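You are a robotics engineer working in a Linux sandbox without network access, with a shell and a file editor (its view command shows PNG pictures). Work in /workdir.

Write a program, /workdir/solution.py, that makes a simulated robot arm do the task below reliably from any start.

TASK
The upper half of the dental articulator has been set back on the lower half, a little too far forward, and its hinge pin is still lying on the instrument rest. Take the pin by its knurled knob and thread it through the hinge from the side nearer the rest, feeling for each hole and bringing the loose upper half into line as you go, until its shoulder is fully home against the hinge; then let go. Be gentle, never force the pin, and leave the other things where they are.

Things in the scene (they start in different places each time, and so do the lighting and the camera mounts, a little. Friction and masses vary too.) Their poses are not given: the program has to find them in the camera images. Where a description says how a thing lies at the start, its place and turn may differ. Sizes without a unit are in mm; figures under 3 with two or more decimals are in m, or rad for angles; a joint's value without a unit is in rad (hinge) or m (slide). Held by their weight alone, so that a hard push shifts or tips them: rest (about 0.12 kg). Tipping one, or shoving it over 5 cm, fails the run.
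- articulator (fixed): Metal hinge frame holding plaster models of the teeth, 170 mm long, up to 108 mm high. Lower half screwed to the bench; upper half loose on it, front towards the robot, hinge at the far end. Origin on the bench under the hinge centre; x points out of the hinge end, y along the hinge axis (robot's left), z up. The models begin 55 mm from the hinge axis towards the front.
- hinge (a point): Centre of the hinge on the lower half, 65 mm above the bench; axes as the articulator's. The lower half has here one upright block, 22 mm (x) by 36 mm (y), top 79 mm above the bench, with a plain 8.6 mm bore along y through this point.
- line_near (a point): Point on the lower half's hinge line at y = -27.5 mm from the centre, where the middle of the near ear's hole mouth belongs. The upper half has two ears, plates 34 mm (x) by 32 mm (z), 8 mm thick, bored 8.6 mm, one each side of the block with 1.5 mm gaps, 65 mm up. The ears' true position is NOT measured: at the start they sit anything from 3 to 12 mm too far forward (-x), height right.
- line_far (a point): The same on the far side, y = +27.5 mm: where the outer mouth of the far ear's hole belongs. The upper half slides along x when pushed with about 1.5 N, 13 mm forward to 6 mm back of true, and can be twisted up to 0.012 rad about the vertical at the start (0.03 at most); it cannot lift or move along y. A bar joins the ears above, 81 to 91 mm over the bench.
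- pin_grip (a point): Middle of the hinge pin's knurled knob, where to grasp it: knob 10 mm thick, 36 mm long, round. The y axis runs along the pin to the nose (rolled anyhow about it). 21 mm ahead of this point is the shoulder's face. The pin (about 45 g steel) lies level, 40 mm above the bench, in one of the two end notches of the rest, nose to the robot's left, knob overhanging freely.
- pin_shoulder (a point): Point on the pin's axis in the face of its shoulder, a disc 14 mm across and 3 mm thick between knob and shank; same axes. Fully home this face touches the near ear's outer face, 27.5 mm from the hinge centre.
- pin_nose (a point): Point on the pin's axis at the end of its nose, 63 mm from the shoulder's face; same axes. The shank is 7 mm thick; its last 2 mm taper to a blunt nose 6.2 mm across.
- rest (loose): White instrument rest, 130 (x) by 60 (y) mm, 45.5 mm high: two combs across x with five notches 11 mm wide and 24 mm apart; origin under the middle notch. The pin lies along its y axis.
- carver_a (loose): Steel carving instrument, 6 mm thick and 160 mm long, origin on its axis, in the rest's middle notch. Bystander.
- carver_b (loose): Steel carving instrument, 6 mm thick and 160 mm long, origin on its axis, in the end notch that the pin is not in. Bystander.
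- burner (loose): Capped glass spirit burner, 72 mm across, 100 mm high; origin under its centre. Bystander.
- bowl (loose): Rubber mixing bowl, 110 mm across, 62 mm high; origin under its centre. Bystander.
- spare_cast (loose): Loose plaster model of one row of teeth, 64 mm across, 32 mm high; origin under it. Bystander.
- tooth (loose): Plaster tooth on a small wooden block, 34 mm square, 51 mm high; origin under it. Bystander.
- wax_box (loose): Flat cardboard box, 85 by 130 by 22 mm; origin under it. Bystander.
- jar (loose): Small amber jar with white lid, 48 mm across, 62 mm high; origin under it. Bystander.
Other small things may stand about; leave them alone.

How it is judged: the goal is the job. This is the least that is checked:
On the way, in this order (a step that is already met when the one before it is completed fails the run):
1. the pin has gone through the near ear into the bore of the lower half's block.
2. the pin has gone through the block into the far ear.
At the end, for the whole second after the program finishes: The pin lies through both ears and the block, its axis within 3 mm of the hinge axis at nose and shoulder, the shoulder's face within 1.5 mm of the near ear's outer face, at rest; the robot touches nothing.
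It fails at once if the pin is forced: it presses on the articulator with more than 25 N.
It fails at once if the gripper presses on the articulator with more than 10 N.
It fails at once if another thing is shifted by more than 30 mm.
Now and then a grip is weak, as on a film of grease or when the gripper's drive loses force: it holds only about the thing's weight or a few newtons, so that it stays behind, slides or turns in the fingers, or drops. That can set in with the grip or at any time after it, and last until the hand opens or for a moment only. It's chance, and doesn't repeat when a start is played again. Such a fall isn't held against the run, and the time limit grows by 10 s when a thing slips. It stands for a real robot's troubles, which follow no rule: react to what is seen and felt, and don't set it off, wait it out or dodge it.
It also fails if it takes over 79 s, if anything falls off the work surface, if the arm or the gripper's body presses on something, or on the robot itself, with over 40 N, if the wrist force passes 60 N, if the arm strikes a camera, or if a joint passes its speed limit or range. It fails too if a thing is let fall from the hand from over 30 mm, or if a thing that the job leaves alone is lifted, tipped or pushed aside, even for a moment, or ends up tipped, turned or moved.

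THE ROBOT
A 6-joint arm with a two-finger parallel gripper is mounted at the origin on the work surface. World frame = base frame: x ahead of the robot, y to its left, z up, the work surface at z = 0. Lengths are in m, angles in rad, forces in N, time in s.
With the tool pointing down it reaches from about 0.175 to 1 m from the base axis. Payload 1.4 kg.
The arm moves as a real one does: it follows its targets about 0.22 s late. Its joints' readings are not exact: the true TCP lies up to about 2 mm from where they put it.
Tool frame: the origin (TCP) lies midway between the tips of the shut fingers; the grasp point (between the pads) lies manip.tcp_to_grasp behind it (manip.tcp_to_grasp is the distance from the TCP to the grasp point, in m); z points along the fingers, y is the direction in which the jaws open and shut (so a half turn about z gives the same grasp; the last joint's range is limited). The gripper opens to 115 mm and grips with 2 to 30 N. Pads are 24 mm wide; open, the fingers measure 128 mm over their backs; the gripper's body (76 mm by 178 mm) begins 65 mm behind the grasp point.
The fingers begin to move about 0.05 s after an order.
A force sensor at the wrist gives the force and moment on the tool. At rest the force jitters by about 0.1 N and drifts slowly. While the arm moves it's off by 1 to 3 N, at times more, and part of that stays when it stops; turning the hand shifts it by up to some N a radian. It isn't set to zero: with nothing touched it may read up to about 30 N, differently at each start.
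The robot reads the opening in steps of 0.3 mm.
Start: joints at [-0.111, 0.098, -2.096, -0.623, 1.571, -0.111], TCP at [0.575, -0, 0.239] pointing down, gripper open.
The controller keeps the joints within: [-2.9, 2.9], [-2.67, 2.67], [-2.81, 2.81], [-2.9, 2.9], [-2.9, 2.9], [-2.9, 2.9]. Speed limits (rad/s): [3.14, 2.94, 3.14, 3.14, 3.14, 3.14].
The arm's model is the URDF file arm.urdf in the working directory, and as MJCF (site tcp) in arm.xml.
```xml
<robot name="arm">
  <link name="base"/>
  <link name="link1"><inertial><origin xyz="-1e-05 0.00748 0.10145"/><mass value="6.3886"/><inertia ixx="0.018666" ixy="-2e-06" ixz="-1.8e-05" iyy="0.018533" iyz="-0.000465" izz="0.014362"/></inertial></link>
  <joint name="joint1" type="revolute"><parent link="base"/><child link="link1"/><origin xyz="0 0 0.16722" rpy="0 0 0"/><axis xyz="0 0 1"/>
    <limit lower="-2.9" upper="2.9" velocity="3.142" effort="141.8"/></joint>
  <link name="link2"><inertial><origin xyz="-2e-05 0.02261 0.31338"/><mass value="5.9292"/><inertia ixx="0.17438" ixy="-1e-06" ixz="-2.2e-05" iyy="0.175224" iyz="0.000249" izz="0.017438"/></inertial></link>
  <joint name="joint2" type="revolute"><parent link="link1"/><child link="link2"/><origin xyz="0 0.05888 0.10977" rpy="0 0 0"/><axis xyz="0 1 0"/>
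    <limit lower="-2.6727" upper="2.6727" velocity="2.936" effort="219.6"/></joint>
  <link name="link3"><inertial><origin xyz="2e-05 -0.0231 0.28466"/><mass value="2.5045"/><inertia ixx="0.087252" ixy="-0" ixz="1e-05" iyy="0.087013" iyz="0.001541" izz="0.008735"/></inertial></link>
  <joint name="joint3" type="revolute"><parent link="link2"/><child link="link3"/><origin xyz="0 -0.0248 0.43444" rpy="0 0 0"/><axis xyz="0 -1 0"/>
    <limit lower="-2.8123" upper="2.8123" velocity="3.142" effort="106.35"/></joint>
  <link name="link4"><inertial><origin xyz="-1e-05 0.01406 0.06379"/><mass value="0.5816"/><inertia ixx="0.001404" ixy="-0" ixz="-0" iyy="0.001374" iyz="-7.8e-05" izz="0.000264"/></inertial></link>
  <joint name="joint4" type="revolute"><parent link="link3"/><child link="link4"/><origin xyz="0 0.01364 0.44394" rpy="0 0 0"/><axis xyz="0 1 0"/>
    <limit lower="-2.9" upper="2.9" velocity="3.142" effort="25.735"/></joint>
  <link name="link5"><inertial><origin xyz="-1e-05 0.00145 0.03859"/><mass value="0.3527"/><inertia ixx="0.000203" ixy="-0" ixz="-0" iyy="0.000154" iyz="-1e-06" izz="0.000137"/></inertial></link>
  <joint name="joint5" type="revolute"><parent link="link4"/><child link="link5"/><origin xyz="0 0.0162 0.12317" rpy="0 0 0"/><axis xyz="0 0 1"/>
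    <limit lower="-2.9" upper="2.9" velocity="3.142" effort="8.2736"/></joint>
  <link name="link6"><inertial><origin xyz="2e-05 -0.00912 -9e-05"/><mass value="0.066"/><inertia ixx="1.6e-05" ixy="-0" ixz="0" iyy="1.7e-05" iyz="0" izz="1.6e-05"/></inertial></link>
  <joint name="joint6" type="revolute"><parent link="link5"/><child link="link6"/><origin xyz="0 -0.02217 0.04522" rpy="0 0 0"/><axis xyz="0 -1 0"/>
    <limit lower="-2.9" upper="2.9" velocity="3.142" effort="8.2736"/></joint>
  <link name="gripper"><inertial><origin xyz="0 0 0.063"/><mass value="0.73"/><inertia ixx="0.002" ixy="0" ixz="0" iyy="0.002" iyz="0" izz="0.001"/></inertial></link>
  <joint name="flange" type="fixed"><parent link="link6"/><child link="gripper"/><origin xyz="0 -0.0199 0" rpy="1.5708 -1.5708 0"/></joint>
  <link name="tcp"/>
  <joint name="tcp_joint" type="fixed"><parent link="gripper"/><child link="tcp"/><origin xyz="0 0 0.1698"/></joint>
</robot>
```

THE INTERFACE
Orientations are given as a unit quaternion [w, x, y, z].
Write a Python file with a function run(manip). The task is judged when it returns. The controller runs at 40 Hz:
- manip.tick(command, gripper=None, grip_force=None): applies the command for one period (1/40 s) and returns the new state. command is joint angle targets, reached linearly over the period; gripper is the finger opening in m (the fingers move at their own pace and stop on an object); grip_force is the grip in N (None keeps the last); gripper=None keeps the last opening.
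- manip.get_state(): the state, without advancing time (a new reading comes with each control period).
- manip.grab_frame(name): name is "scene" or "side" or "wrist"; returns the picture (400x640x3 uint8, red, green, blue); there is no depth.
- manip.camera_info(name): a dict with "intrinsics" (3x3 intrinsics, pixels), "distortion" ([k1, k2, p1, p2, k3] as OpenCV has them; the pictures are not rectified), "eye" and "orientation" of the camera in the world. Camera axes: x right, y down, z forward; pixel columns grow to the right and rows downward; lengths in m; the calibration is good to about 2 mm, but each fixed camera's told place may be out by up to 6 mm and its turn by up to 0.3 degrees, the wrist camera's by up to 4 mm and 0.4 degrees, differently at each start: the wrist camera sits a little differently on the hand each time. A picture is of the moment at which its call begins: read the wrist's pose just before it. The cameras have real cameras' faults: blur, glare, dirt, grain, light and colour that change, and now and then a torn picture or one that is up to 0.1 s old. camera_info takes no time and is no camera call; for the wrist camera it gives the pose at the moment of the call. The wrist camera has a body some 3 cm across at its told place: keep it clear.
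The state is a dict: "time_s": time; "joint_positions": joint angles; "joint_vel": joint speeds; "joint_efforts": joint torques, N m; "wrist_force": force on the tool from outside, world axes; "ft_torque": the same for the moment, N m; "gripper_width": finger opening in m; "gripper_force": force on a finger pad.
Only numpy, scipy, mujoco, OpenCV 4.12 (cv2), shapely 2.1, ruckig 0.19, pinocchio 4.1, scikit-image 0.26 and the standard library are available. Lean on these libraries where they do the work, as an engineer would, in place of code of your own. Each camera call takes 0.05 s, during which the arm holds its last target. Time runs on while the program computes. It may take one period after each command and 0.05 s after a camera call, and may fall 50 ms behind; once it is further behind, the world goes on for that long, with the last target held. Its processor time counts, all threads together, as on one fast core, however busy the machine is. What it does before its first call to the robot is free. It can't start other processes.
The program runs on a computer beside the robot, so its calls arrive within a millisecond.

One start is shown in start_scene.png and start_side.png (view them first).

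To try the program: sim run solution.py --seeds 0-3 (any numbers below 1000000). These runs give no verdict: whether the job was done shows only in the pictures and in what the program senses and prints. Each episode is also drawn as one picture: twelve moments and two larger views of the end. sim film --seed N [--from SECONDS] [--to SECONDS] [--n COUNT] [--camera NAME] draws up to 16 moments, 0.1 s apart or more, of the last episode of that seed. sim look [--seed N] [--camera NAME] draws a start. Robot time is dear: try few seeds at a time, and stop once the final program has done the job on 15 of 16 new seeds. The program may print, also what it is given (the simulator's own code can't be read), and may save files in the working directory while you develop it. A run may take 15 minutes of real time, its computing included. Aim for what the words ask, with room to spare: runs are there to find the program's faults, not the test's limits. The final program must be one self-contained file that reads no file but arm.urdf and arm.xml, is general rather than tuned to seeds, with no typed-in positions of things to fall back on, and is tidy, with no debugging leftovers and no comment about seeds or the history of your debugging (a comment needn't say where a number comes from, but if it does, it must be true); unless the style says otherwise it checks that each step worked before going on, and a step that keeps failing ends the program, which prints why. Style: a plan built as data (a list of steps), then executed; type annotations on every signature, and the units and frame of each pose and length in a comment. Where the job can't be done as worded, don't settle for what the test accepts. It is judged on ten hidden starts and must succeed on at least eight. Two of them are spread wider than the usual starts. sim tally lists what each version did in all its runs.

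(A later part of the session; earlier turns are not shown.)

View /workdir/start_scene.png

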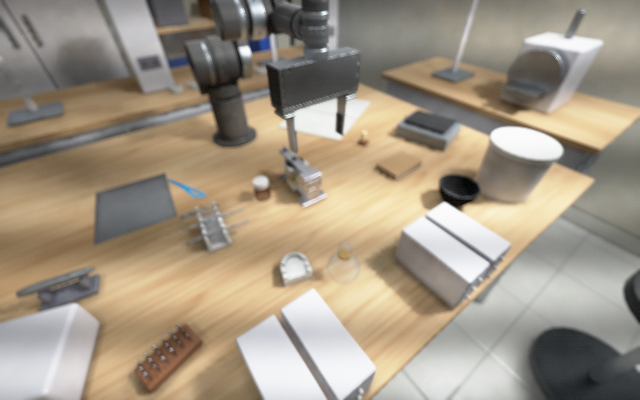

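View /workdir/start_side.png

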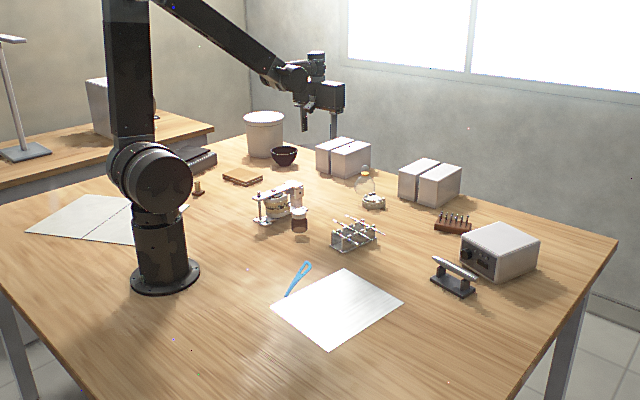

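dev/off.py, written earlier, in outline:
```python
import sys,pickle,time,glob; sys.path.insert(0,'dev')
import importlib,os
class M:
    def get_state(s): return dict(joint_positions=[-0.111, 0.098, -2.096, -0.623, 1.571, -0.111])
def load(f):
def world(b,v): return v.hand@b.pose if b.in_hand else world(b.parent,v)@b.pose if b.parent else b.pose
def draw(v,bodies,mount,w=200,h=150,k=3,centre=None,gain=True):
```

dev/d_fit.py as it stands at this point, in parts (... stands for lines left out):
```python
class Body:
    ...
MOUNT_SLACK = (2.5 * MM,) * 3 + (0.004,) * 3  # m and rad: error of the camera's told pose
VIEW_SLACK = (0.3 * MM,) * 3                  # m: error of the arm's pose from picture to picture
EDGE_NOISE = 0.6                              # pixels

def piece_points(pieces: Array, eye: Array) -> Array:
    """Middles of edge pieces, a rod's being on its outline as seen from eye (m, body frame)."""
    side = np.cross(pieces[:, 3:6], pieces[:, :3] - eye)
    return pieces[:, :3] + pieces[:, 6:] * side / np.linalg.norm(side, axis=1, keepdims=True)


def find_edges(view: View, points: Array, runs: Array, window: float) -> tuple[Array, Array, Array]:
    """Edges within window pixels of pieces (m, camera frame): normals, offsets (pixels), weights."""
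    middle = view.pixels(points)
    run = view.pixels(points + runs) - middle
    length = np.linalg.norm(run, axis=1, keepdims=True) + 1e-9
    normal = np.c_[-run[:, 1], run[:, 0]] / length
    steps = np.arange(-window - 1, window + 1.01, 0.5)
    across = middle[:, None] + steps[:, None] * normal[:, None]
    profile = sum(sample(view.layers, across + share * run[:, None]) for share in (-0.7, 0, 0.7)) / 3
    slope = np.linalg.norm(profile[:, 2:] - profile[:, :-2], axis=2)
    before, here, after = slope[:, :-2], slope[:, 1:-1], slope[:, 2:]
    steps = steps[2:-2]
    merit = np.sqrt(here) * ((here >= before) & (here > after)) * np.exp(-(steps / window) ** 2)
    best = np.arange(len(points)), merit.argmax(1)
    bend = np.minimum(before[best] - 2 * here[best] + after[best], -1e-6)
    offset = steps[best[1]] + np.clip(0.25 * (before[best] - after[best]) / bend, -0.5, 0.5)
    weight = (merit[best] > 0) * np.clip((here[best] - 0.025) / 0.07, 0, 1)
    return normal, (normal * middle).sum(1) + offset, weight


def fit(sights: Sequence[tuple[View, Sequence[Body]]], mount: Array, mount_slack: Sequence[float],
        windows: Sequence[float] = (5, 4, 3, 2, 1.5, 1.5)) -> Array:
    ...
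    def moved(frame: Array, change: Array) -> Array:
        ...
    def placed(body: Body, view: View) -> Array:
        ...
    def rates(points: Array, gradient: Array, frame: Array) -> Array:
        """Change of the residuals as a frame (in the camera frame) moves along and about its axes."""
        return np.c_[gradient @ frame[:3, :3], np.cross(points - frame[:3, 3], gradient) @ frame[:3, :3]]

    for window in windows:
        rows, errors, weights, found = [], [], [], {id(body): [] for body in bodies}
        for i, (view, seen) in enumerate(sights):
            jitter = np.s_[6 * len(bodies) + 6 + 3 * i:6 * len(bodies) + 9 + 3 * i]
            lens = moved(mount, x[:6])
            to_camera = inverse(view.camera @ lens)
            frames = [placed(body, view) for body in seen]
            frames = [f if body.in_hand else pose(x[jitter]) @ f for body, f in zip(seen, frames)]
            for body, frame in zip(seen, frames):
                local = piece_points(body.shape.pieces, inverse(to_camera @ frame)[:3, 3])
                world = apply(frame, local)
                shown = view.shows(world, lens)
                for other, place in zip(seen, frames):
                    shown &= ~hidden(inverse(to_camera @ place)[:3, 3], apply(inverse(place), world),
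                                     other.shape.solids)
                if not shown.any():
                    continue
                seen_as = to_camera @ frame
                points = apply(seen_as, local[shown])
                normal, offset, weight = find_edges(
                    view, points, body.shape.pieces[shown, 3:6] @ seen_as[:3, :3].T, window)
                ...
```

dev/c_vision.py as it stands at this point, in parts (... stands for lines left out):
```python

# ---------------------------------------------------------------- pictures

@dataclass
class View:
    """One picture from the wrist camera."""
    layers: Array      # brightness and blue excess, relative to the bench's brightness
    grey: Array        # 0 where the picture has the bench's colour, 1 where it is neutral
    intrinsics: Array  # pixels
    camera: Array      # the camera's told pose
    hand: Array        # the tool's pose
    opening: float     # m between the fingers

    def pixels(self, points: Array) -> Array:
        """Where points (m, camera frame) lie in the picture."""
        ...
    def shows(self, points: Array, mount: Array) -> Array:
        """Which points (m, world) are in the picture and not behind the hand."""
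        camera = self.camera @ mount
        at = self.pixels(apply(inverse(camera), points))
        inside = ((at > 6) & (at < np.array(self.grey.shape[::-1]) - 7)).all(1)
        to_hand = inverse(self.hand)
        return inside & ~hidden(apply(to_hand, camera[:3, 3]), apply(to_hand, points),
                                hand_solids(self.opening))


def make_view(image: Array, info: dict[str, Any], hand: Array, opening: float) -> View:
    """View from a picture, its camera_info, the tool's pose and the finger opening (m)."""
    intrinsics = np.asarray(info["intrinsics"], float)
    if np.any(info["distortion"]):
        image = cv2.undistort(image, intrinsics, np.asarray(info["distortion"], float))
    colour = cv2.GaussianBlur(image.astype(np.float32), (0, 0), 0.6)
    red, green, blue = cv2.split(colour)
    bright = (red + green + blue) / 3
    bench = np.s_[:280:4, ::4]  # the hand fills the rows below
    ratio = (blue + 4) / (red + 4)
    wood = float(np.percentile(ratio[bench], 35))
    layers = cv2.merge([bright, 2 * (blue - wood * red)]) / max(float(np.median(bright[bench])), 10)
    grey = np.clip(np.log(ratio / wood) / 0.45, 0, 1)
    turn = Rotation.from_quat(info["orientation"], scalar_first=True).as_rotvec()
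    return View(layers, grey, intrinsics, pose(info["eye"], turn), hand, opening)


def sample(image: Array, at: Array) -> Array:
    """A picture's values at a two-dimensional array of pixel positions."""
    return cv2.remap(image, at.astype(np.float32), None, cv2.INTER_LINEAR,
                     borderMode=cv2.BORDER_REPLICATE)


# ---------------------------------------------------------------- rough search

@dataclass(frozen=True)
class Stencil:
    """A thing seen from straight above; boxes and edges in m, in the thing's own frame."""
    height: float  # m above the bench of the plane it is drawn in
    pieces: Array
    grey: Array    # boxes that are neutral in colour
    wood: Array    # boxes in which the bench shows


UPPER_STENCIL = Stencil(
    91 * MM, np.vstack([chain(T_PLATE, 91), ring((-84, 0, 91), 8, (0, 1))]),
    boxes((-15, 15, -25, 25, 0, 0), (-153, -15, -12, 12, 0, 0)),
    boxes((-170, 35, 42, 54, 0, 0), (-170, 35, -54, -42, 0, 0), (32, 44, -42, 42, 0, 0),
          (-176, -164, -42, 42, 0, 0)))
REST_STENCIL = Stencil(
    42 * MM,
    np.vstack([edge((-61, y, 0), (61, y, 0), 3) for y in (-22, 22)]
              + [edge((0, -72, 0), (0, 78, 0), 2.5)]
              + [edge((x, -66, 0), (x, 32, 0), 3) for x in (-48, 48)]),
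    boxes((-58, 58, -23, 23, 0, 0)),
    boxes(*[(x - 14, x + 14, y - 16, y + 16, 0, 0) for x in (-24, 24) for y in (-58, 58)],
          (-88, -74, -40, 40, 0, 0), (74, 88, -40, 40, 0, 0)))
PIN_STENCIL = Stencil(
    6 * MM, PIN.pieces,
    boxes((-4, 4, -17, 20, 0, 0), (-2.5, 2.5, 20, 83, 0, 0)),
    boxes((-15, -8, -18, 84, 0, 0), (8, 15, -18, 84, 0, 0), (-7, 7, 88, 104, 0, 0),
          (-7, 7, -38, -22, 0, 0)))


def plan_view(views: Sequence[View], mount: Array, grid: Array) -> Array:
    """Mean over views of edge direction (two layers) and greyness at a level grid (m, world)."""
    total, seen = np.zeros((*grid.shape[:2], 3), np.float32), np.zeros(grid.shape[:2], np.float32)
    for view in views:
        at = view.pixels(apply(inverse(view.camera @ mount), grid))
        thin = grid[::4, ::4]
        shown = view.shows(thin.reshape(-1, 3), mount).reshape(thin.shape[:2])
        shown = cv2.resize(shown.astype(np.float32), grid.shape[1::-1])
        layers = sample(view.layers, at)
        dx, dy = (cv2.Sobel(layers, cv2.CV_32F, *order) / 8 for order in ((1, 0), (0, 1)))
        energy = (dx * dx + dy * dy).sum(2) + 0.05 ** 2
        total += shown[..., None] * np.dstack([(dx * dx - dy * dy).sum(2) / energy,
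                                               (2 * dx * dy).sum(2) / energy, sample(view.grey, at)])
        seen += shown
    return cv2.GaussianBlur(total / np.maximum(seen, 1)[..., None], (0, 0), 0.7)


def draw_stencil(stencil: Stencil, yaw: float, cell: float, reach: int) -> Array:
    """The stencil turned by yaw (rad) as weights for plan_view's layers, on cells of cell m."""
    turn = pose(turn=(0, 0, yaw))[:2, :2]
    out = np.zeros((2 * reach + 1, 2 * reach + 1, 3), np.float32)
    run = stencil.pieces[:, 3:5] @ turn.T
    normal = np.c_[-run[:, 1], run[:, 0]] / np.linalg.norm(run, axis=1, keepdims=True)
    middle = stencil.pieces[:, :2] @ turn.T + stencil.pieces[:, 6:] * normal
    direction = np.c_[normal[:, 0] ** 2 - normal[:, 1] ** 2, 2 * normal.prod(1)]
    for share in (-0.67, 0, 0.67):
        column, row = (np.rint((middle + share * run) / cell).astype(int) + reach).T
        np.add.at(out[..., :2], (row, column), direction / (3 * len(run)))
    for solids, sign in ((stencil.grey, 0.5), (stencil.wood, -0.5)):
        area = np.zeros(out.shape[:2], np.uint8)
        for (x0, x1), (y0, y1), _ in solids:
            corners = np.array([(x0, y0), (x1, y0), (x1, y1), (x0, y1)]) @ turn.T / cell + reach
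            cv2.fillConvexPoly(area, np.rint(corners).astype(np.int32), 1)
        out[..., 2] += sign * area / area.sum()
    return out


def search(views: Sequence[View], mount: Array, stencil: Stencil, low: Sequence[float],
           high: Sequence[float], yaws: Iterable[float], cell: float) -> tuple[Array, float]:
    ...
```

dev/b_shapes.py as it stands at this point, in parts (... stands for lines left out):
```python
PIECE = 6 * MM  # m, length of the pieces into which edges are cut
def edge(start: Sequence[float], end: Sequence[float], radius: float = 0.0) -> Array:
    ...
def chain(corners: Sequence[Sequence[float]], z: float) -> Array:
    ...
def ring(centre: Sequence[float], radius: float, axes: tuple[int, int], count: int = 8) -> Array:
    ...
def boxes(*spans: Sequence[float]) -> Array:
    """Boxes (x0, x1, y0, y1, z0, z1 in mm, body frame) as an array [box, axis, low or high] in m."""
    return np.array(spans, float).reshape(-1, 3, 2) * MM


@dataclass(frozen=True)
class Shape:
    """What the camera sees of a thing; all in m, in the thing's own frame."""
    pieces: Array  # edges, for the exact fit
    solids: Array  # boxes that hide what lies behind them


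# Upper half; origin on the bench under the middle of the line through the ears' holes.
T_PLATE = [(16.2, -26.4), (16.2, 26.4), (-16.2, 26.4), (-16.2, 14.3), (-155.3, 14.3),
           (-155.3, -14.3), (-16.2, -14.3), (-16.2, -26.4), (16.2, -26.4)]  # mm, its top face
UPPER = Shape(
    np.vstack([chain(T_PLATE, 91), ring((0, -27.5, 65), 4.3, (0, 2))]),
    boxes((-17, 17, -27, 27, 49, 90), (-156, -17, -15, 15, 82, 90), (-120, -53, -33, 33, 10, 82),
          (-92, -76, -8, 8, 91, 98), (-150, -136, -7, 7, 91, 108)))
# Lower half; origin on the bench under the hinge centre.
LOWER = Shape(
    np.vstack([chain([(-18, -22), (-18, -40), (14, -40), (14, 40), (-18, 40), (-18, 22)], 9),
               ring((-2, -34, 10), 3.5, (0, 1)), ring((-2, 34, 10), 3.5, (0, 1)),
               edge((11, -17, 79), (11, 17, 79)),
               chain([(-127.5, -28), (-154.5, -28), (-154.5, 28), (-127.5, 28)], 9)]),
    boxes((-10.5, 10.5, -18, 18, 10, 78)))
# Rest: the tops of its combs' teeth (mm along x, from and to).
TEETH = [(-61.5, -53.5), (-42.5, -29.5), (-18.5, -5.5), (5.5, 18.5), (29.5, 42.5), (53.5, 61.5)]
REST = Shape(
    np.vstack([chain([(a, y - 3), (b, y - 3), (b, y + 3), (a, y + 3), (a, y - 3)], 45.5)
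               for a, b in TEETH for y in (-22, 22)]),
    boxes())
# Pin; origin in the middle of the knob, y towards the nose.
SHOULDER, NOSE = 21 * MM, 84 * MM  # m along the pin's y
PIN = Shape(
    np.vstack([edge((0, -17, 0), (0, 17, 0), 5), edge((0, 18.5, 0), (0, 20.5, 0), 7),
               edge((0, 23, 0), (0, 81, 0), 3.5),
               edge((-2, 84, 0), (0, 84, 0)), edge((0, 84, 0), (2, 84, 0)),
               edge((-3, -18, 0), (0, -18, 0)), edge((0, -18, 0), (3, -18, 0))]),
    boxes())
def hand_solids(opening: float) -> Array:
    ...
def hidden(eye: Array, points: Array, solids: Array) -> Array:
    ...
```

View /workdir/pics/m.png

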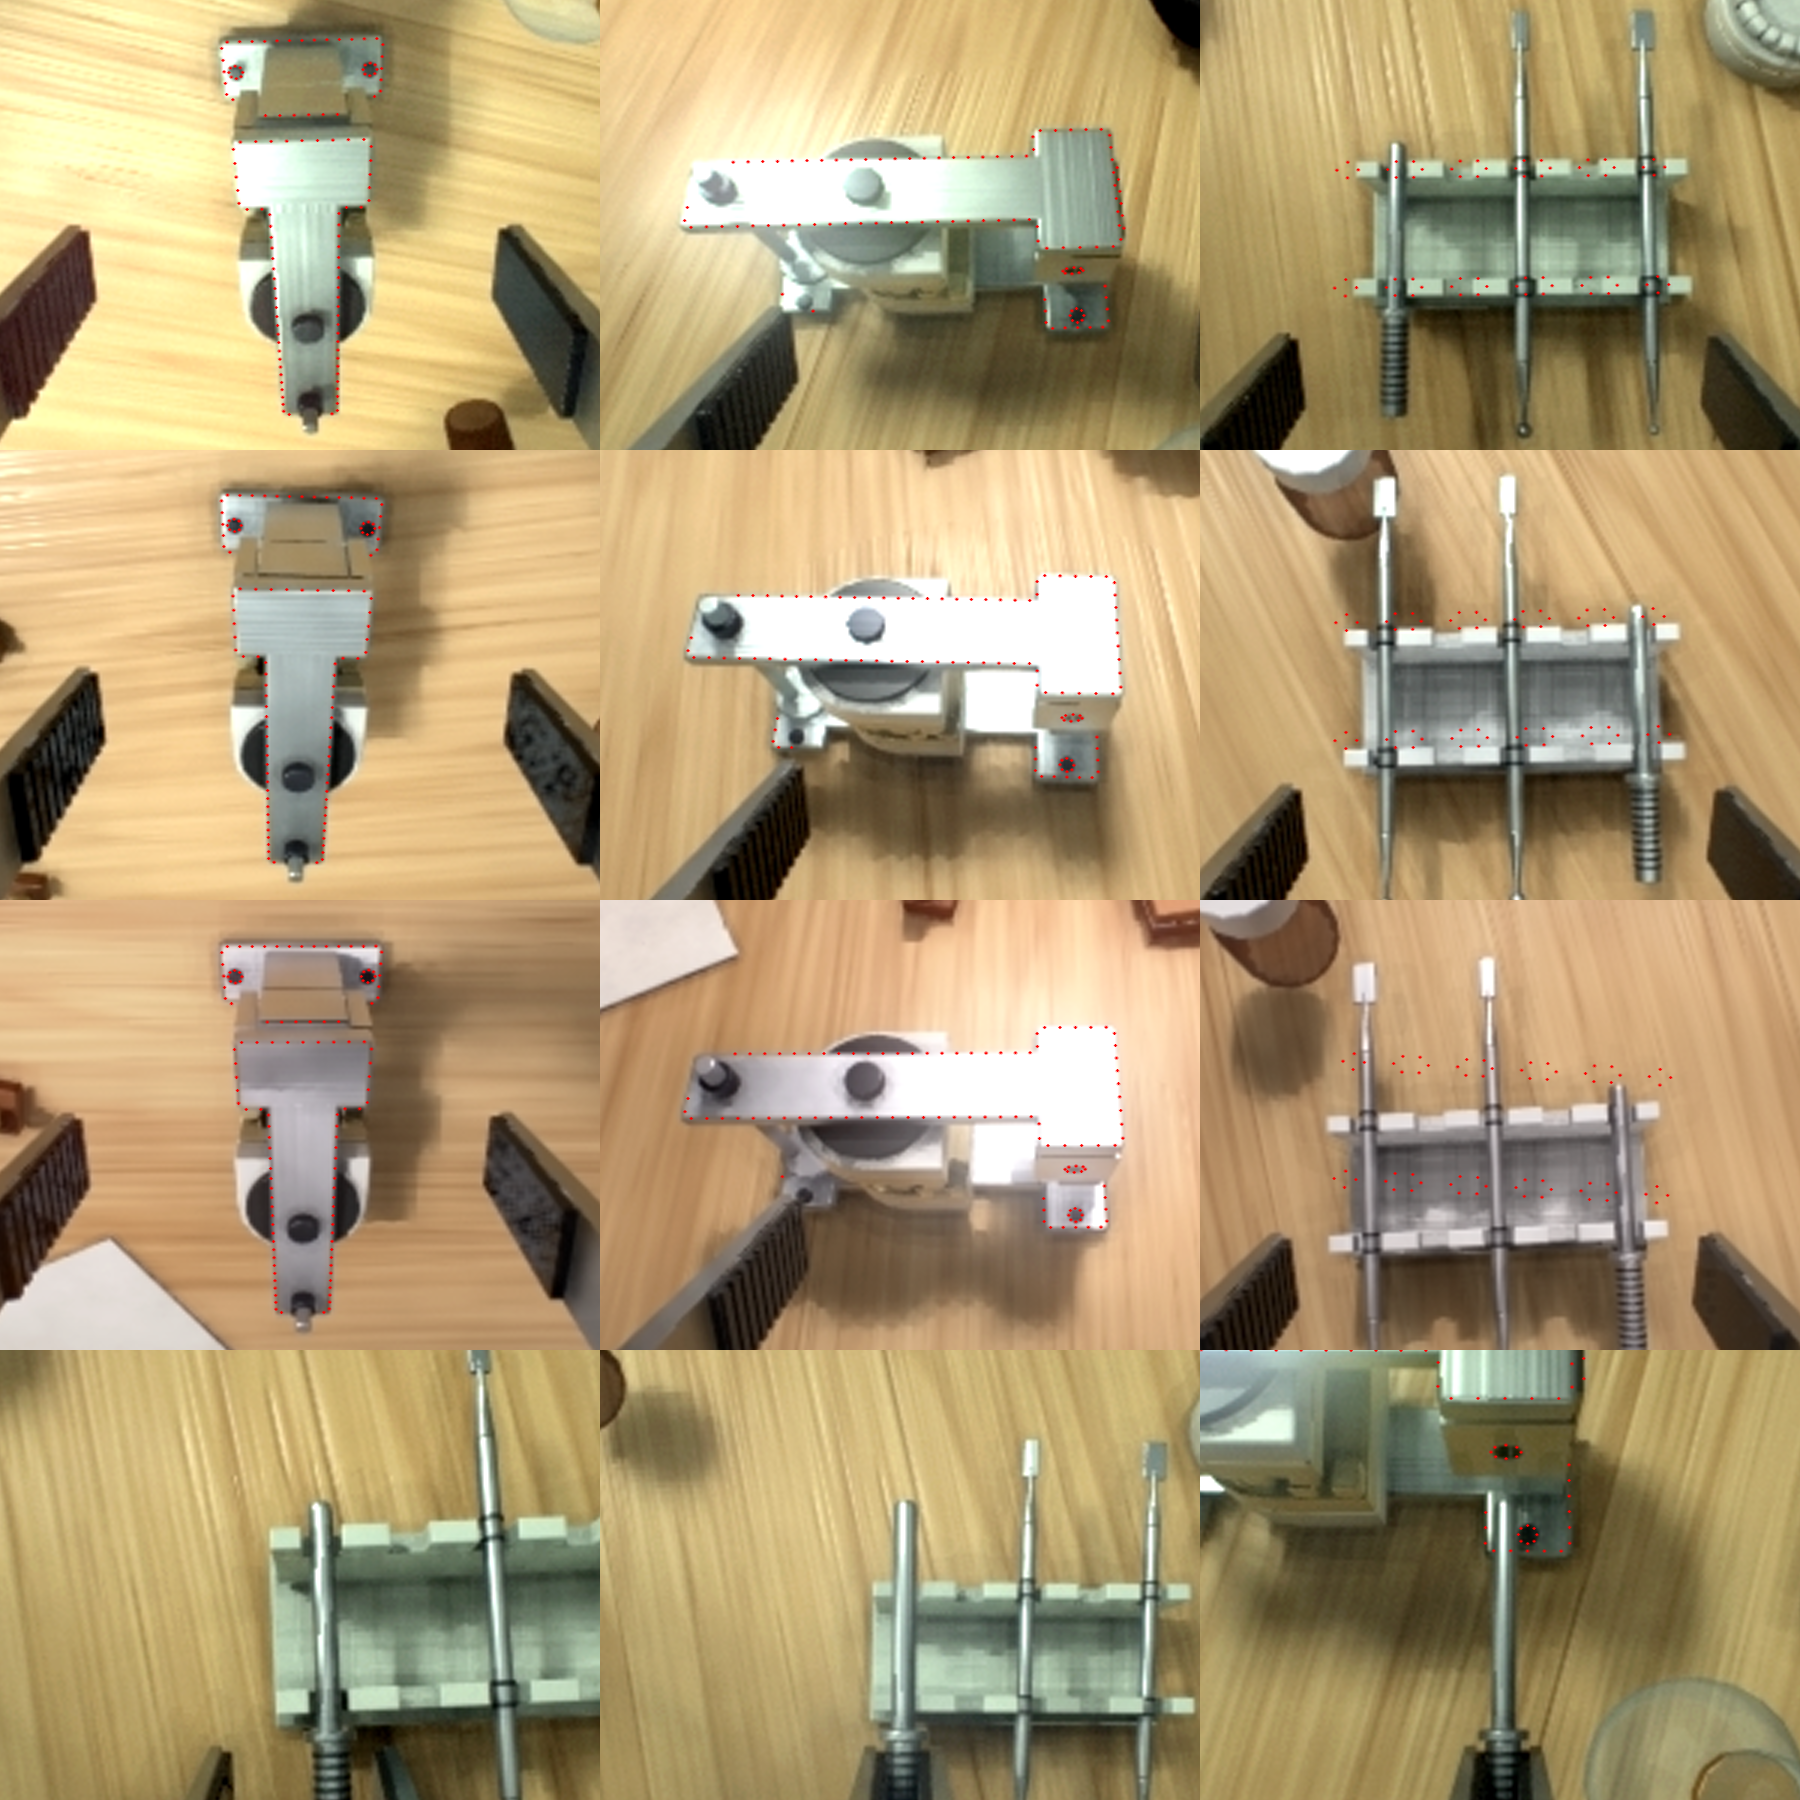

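```bash
cd /workdir; cat > dev/t4.py <<'E'
from off import *
out=[]
for f,i,c in [('14575',7,(318,190)),('14575',8,(318,190)),('14575',9,(318,190)),('23461',4,(365,205)),('17440',4,(360,215))]:
    V,_=load(f'data/p2_{f}.pkl'); v=V[i]; x,y=c
    sl=np.s_[y-65:y+65,x-18:x+18]
    g=lambda a,k,o: cv2.cvtColor(np.clip(a[sl]*k+o,0,255).astype(np.uint8),8)
    out.append(cv2.resize(np.hstack([np.clip(v.im[sl][:,:,::-1]*(140/np.median(v.im[:280])),0,255).astype(np.uint8),g(v.layers[...,1],150,40),g(v.grey,255,0)]),None,fx=6,fy=6,interpolation=cv2.INTER_NEAREST))
sheet(out,3)
E
python dev/t4.py
```

View /workdir/pics/m.png

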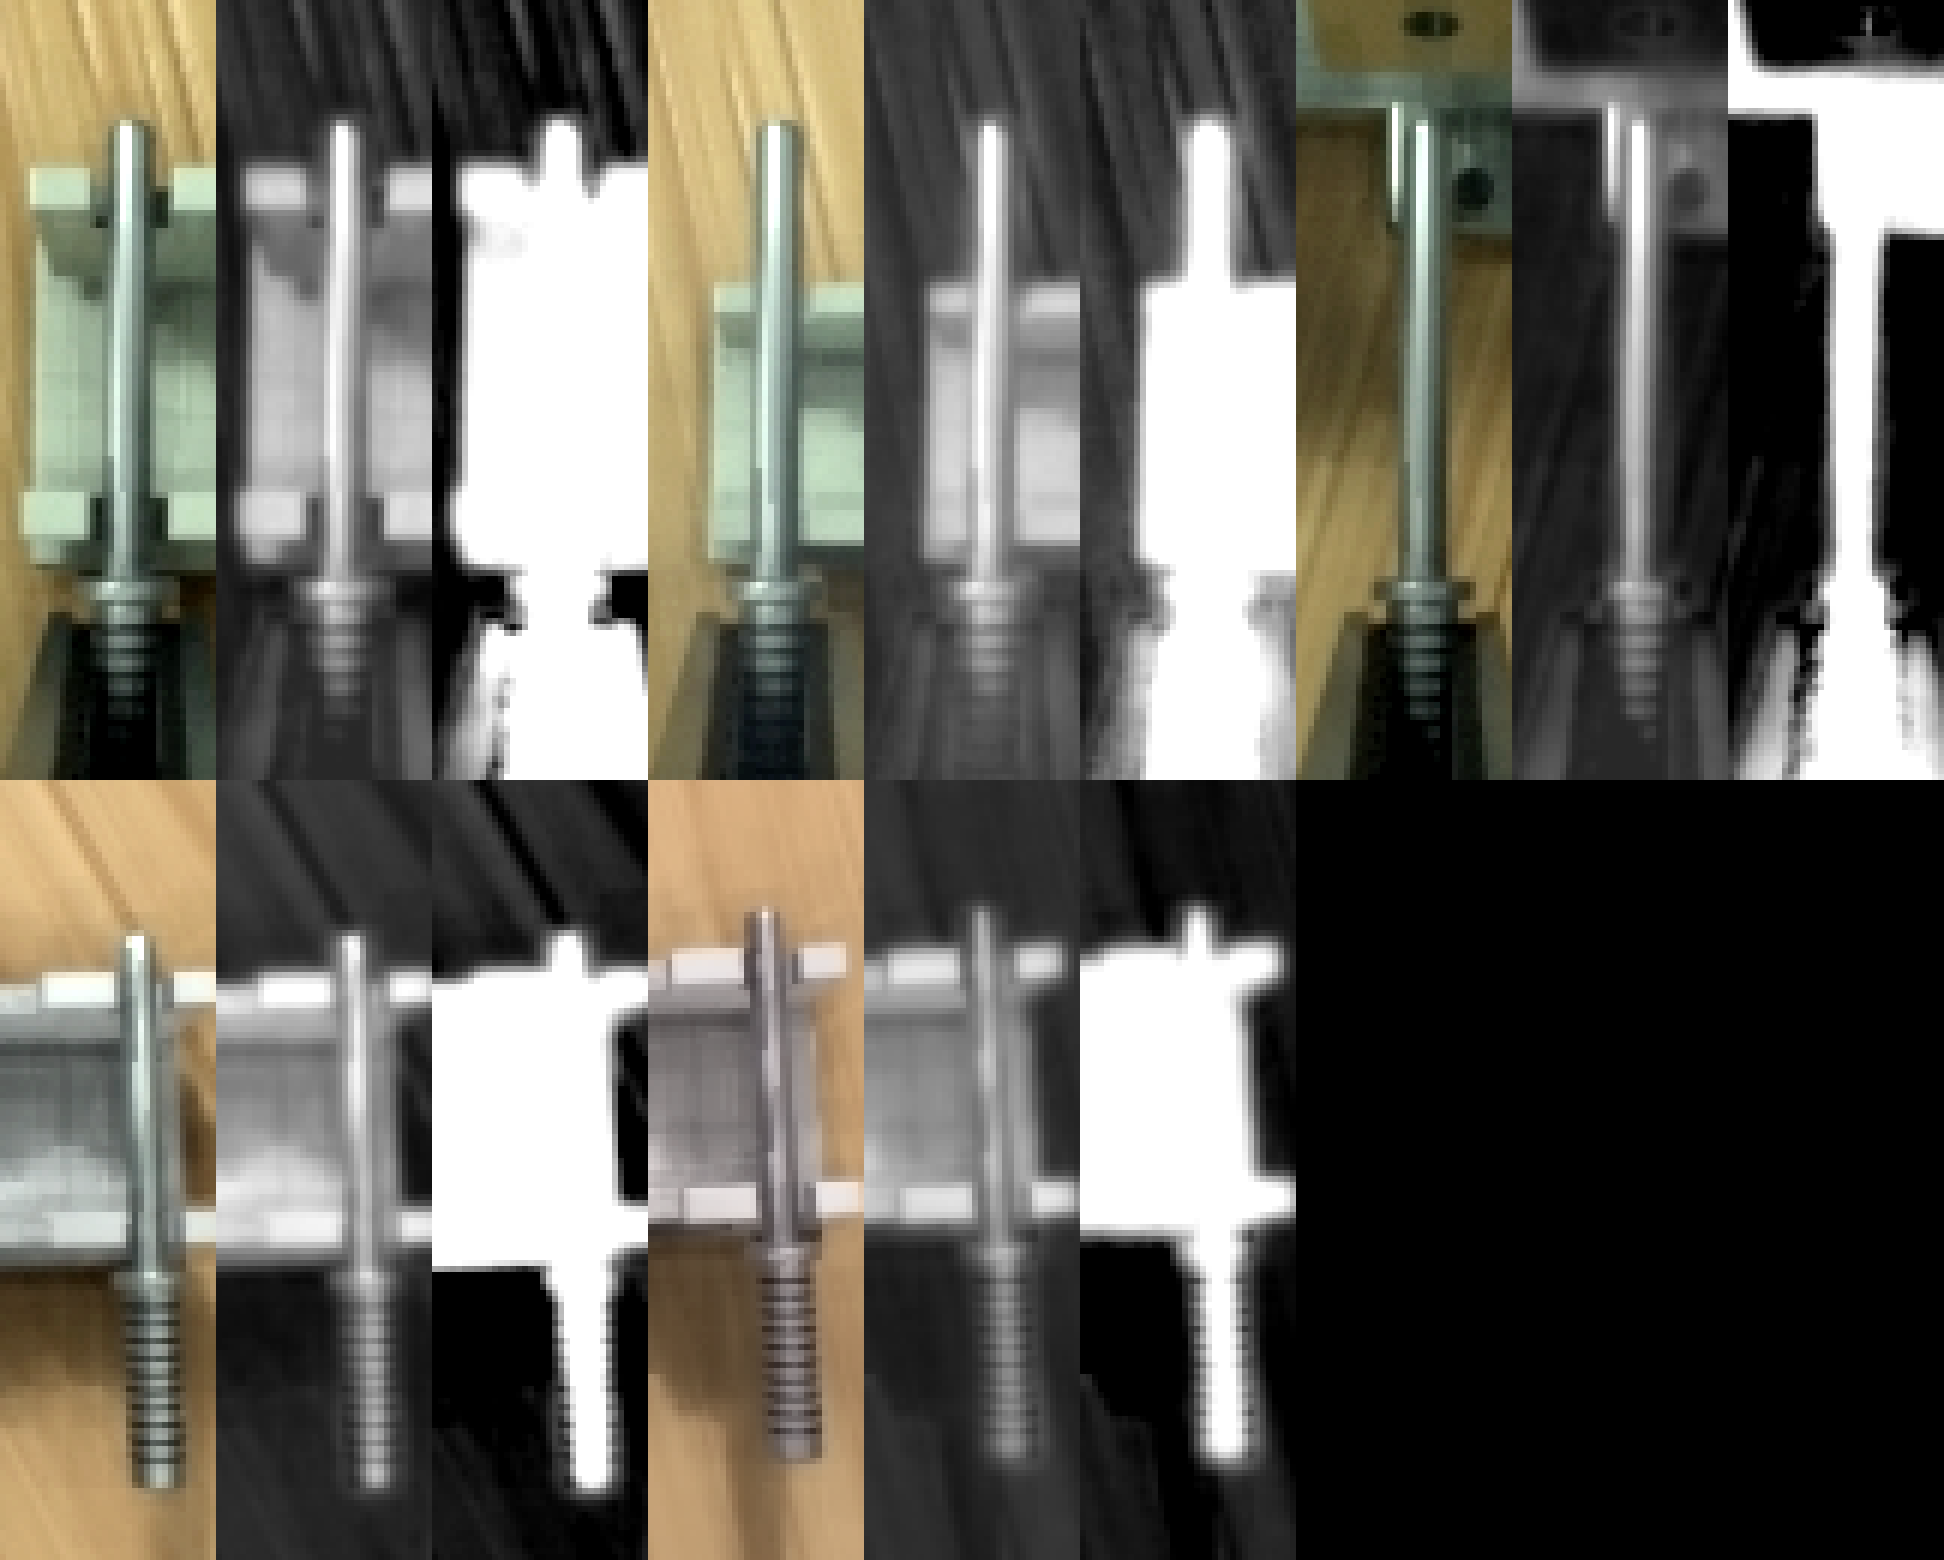

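```bash
cd /workdir; python - <<'E'
s=open('dev/d_fit.py').read()
s=s.replace('''def find_edges(view: View, points: Array, runs: Array, window: float) -> tuple[Array, Array, Array]:
    """Edges within window pixels of pieces (m, camera frame): normals, offsets (pixels), weights."""''','''def find_edges(view: View, points: Array, runs: Array, sides: Array,
               window: float) -> tuple[Array, Array, Array]:
    """Edges within window pixels of pieces (m, camera frame): normals, offsets (pixels), weights.

    sides are the pieces' sideways offsets. A steel rod has bright stripes inside a dark rim, so
    on its sides only a fall in brightness or a rise in greyness towards its axis counts."""''')
s=s.replace('''    profile = sum(sample(view.layers, across + share * run[:, None]) for share in (-0.7, 0, 0.7)) / 3
    slope = np.linalg.norm(profile[:, 2:] - profile[:, :-2], axis=2)
''','''    profile = sum(sample(view.layers, across + share * run[:, None]) for share in (-0.7, 0, 0.7)) / 3
    change = profile[:, 2:] - profile[:, :-2]
    inward = change * np.sign(sides)[:, None, None]
    slope = np.where(sides[:, None] == 0, np.linalg.norm(change[..., :2], axis=2),
                     np.maximum(0.25 * inward[..., 2] - inward[..., 0], 0))
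''')
s=s.replace('''                normal, offset, weight = find_edges(
                    view, points, body.shape.pieces[shown, 3:6] @ seen_as[:3, :3].T, window)''','''                pieces = body.shape.pieces[shown]
                normal, offset, weight = find_edges(view, points, pieces[:, 3:6] @ seen_as[:3, :3].T,
                                                    pieces[:, 6], window)''')
open('dev/d_fit.py','w').write(s)
s=open('dev/c_vision.py').read()
s=s.replace('''    layers: Array      # brightness and blue excess, relative to the bench's brightness
    grey: Array        # 0 where the picture has the bench's colour, 1 where it is neutral
''','''    layers: Array      # brightness, blue excess, and greyness (0 on the bench's wood, 1 on neutral)
''')
s=s.replace("self.grey.shape[::-1]","self.layers.shape[1::-1]")
s=s.replace('''    layers = cv2.merge([bright, 2 * (blue - wood * red)]) / max(float(np.median(bright[bench])), 10)
    grey = np.clip(np.log(ratio / wood) / 0.45, 0, 1)
''','''    level = max(float(np.median(bright[bench])), 10)
    layers = cv2.merge([bright / level, 2 * (blue - wood * red) / level,
                        np.clip(np.log(ratio / wood) / 0.5, 0, 1)])
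''').replace("View(layers, grey, ","View(layers, ")
s=s.replace("cv2.Sobel(layers, cv2","cv2.Sobel(layers[..., :2], cv2").replace("sample(view.grey, at)])","layers[..., 2]])")
a=s.index('PIN_STENCIL = '); b=s.index('def plan_view')
s=s[:a]+'''COMB_STENCIL = Stencil(44 * MM, np.vstack([REST.pieces, REST_STENCIL.pieces]),
                       REST_STENCIL.grey, REST_STENCIL.wood)
PIN_GREY = boxes((-4, 4, -17, 0, 0, 0), (-4, 4, 0, 20, 0, 0), (-2.5, 2.5, 20, 75, 0, 0),
                 (-2, 2, 76, 83, 0, 0))
PIN_WOOD = boxes((-14, -8, -18, 14, 0, 0), (8, 14, -18, 14, 0, 0), (-3, 3, 88, 110, 0, 0),
                 (-4, 4, -30, -21, 0, 0))
PIN_IN_REST_STENCIL = Stencil(40 * MM, PIN.pieces, PIN_GREY, PIN_WOOD)
PIN_ON_BENCH_STENCIL = Stencil(
    6 * MM, PIN.pieces, PIN_GREY,
    np.vstack([PIN_WOOD, boxes((-12, -6, 26, 84, 0, 0), (6, 12, 26, 84, 0, 0))]))


'''+s[b:]
s=s.replace('''        area = np.zeros(out.shape[:2], np.uint8)
        for (x0, x1), (y0, y1), _ in solids:
''','''        for (x0, x1), (y0, y1), _ in solids:
            area = np.zeros(out.shape[:2], np.uint8)
''').replace('''        out[..., 2] += sign * area / area.sum()''','''            out[..., 2] += area * np.float32(sign / len(solids) / np.count_nonzero(area))''')
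open('dev/c_vision.py','w').write(s)
s=open('dev/b_shapes.py').read()
s=s.replace('''               edge((-2, 84, 0)''','''               edge((-6.3, 21, 0), (-4.3, 21, 0)), edge((4.3, 21, 0), (6.3, 21, 0)),
               edge((-2, 84, 0)''')
open('dev/b_shapes.py','w').write(s)
E
cat dev/a_head.py dev/b_shapes.py dev/c_vision.py dev/d_fit.py dev/e_arm.py > dev/lib.py
cat > dev/t3.py <<'E'
from off import *
out=[]
for f in ['14575','23461','17440']:
    V,_=load(f'data/p2_{f}.pkl')
    U,su=search(V[:2],I,UPPER_STENCIL,(.2,-.55),(.85,.45),np.arange(-.9,.91,.06),.003)
    Q,sq=search(V[:2],I,REST_STENCIL,(.2,-.55),(.85,.45),np.arange(-.9,.91,.06),.003)
    up=Body(UPPER,U,(.005,.005,.001,.002,.002,.05)); lo=Body(LOWER,pose((.0075,0,0)),(.004,.0003,0,0,0,.007),up)
    mount=fit([(v,[up]) for v in V[:4]],I,MOUNT_SLACK); mount=fit([(v,[up,lo]) for v in V[:4]],mount,MOUNT_SLACK)
    t=time.process_time(); c=Q[:2,3]
    Q2,s2=search(V[4:5],mount,COMB_STENCIL,c-.13,c+.13,heading(Q)+np.arange(-.18,.19,.03),.00125)
    re=Body(REST,Q2,(.002,.002,.002,.002,.002,.02)); fit([(V[4],[re])],mount,(0,)*6,(3,2,1.5,1.5))
    P,s3=search(V[4:5],mount,PIN_IN_REST_STENCIL,c-.13,c+.13,heading(re.pose)+np.arange(-.09,.1,.03),.00125)
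    print(su,sq,s2,s3,time.process_time()-t,twist_of(Q)*1e3,twist_of(re.pose)*1e3,re.support,up.pose[2,3]*1e3)
    pin=Body(PIN,inverse(re.pose)@P,(.002,.002,0,0,0,.03),re); pin.pose[2,3]=.04;  fit([(V[4],[pin])],mount,(0,)*6,(3,2,1.5,1.5))
    print(twist_of(pin.pose)*1e3,pin.support)
    out+=[draw(V[4],[re,pin],mount)]
    if f=='14575':
        G=hand_turn(np.pi/2,.4)@pose((0,0,.0115)); extra=[]
        for i in (5,6):
            fit([(V[i],[re,pin])],mount,(0,)*6,(2,1.5,1.5)); print(twist_of(re.pose)*1e3,twist_of(pin.pose)*1e3,pin.support)
        for i in (7,8,9):
            b=Body(PIN,inverse(G),(.001,.002,0,0,0,.01),in_hand=True); fit([(V[i],[b])],mount,(0,)*6,(2,1.5,1.5)); print('inhand',twist_of(G@b.pose)*1e3,b.support); extra.append(draw(V[i],[b],mount))
        fit([(V[9],[up])],mount,(0,)*6,(2,1.5,1.5)); print(twist_of(up.pose)*1e3)
sheet(out+extra,3)
E
python dev/t3.py
```

View /workdir/pics/m.png

```text
1.0392365455627441 0.7085491418838501 1.0323909521102905 0.959291934967041 0.15079843999999998 [ 578. -268.    0.    0.    0. -180.] [ 583.34 -270.7     0.54    0.03   -0.09 -169.52] 1.0 -0.47078400898149253
[-47.87 -50.91  40.    -0.04   0.09  -5.48] 0.85
[ 583.22 -270.99    0.48    0.07    0.25 -170.34] [-47.64 -51.    40.    -0.04   0.09   2.12] 0.675
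[ 583.26 -271.19    0.36    0.12    0.32 -171.04] [-47.67 -51.25  40.    -0.04   0.09   0.89] 0.775
inhand [-0.43 -0.5   0.    0.    0.   -4.9 ] 0.6428571428571429
inhand [-0.45 -0.74  0.    0.   -0.   -5.28] 0.9285714285714286
inhand [-0.38 -0.59  0.   -0.   -0.   -1.8 ] 0.7142857142857143
[656.48 103.39  -2.79  -1.93   0.03 257.24]
1.0864531993865967 0.7678952813148499 1.0035035610198975 0.9401390552520752 0.15448166699999977 [ 482. -178.    0.    0.    0. -480.] [ 480.54 -186.65    1.94    0.04   -0.02 -457.24] 1.0 1.5402265346616362
[ 48.04 -50.79  40.    -0.04   0.01   2.41] 0.775
1.0561851263046265 0.7280665636062622 1.0031051635742188 0.8794845342636108 0.14267493500000006 [ 452. -208.    0.    0.    0. -180.] [ 449.06 -210.83    0.39    0.      0.02 -190.29] 1.0 0.37841256161269615
[ 47.86 -50.9   40.    -0.    -0.02  -3.5 ] 0.8
```

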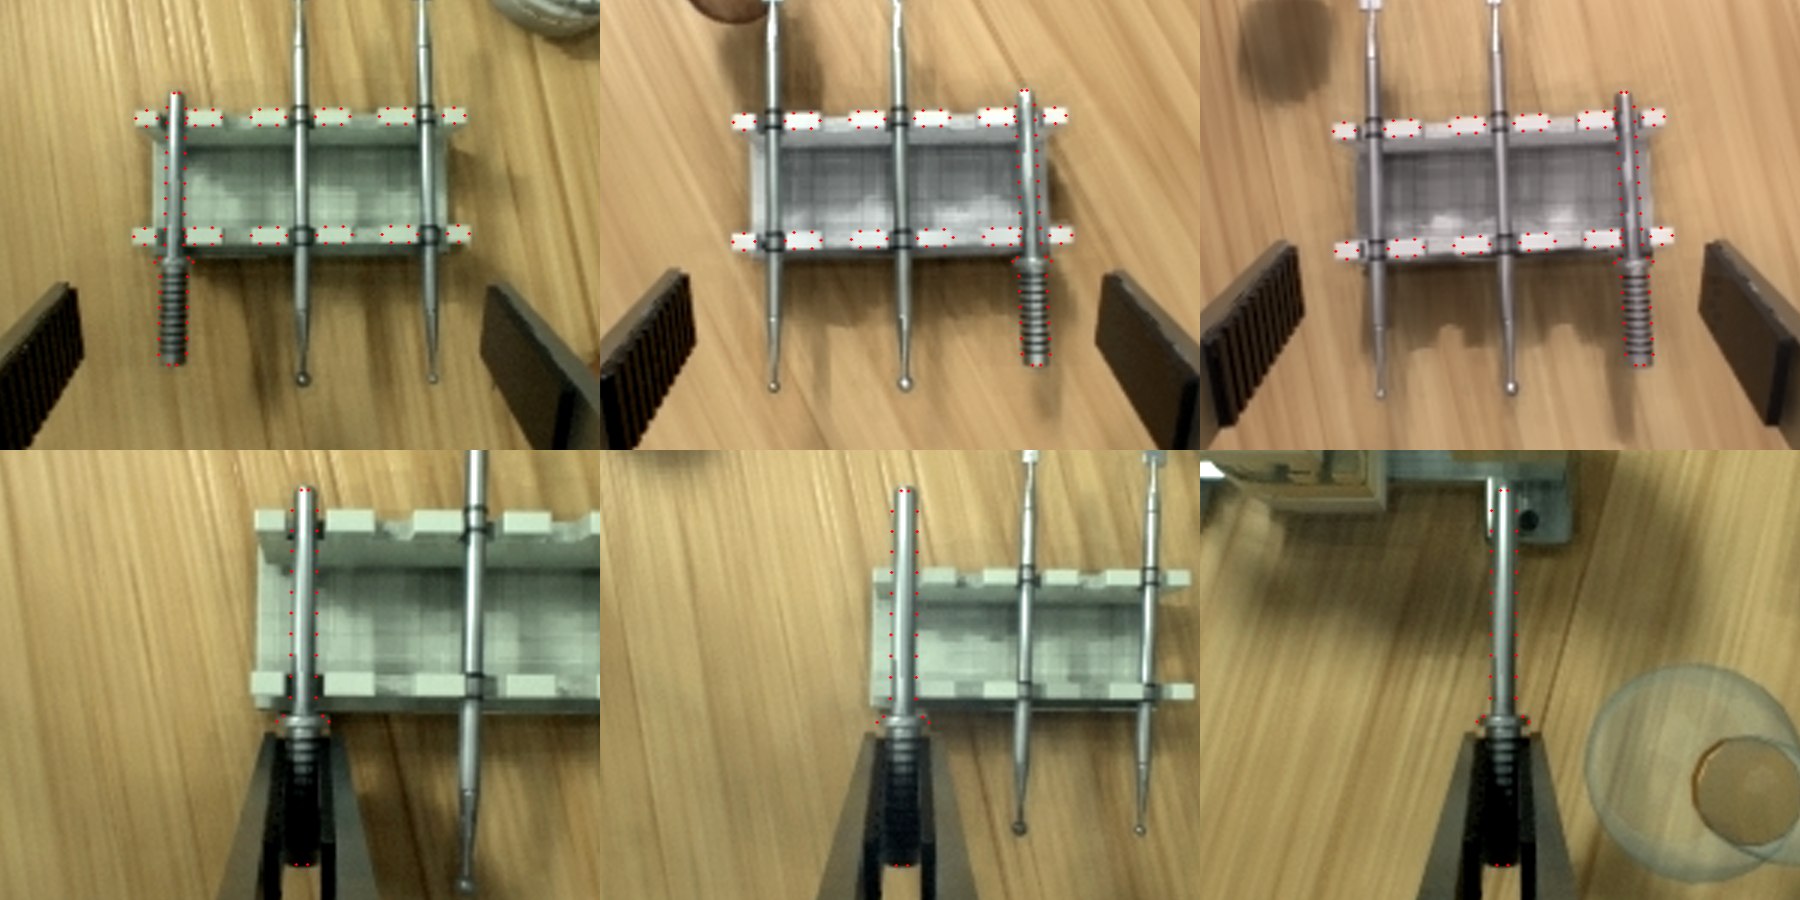

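```bash
cd /workdir; cat > dev/t5.py <<'E'
from off import *
out=[]
for f in ['14575','23461','17440']:
    V,_=load(f'data/p2_{f}.pkl')
    U,su=search(V[:2],I,UPPER_STENCIL,(.2,-.55),(.85,.45),np.arange(-.9,.91,.06),.003)
    up=Body(UPPER,U,(.005,.005,.001,.002,.002,.05)); lo=Body(LOWER,pose((.0075,0,0)),(.004,.0003,0,0,0,.007),up)
    mount=fit([(v,[up]) for v in V[:4]],I,MOUNT_SLACK); mount=fit([(v,[up,lo]) for v in V[:4]],mount,MOUNT_SLACK)
    out.append(draw(V[9],[up,lo],mount,300,150,3,(260,90))); U=up.pose.copy()
    for i in (2,3,9,10):
        up.pose=U.copy(); up.slack=(.002,.002,.002,0,0,.02); fit([(V[i],[up])],mount,(0,)*6,(2,1.5,1.5)); print(i,twist_of(inverse(U)@up.pose)*1e3,up.support)
        if i==9: out.append(draw(V[9],[up,lo],mount,300,150,3,(260,90)))
sheet(out,2)
E
python dev/t5.py
```

View /workdir/pics/m.png

```text
2 [ 0.05  0.33 -0.13  0.   -0.    5.18] 1.0
3 [ 0.52  1.02 -3.08 -0.    0.   -9.42] 0.974025974025974
9 [ 0.1   2.28 -3.62 -0.    0.   -8.65] 0.8571428571428571
10 [ 0.21  2.05 -3.28 -0.    0.   -8.38] 0.8701298701298701
2 [ 0.48 -0.17  0.84 -0.    0.   -0.2 ] 1.0
3 [-0.22  0.18 -0.6   0.    0.   -0.98] 0.961038961038961
9 [ 0.51  1.32 -1.95  0.    0.   -0.43] 0.8666666666666667
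10 [ 0.52  1.29 -1.93 -0.    0.   -0.12] 0.88
2 [-0.49  0.15 -0.57 -0.    0.    0.77] 0.9436619718309859
3 [-0.05 -0.06  0.3  -0.    0.    1.72] 1.0
9 [-0.62 -0.32 -0.64  0.    0.   -1.74] 0.9466666666666667
10 [-0.63 -0.34 -0.67 -0.    0.   -2.22] 0.9066666666666666
```

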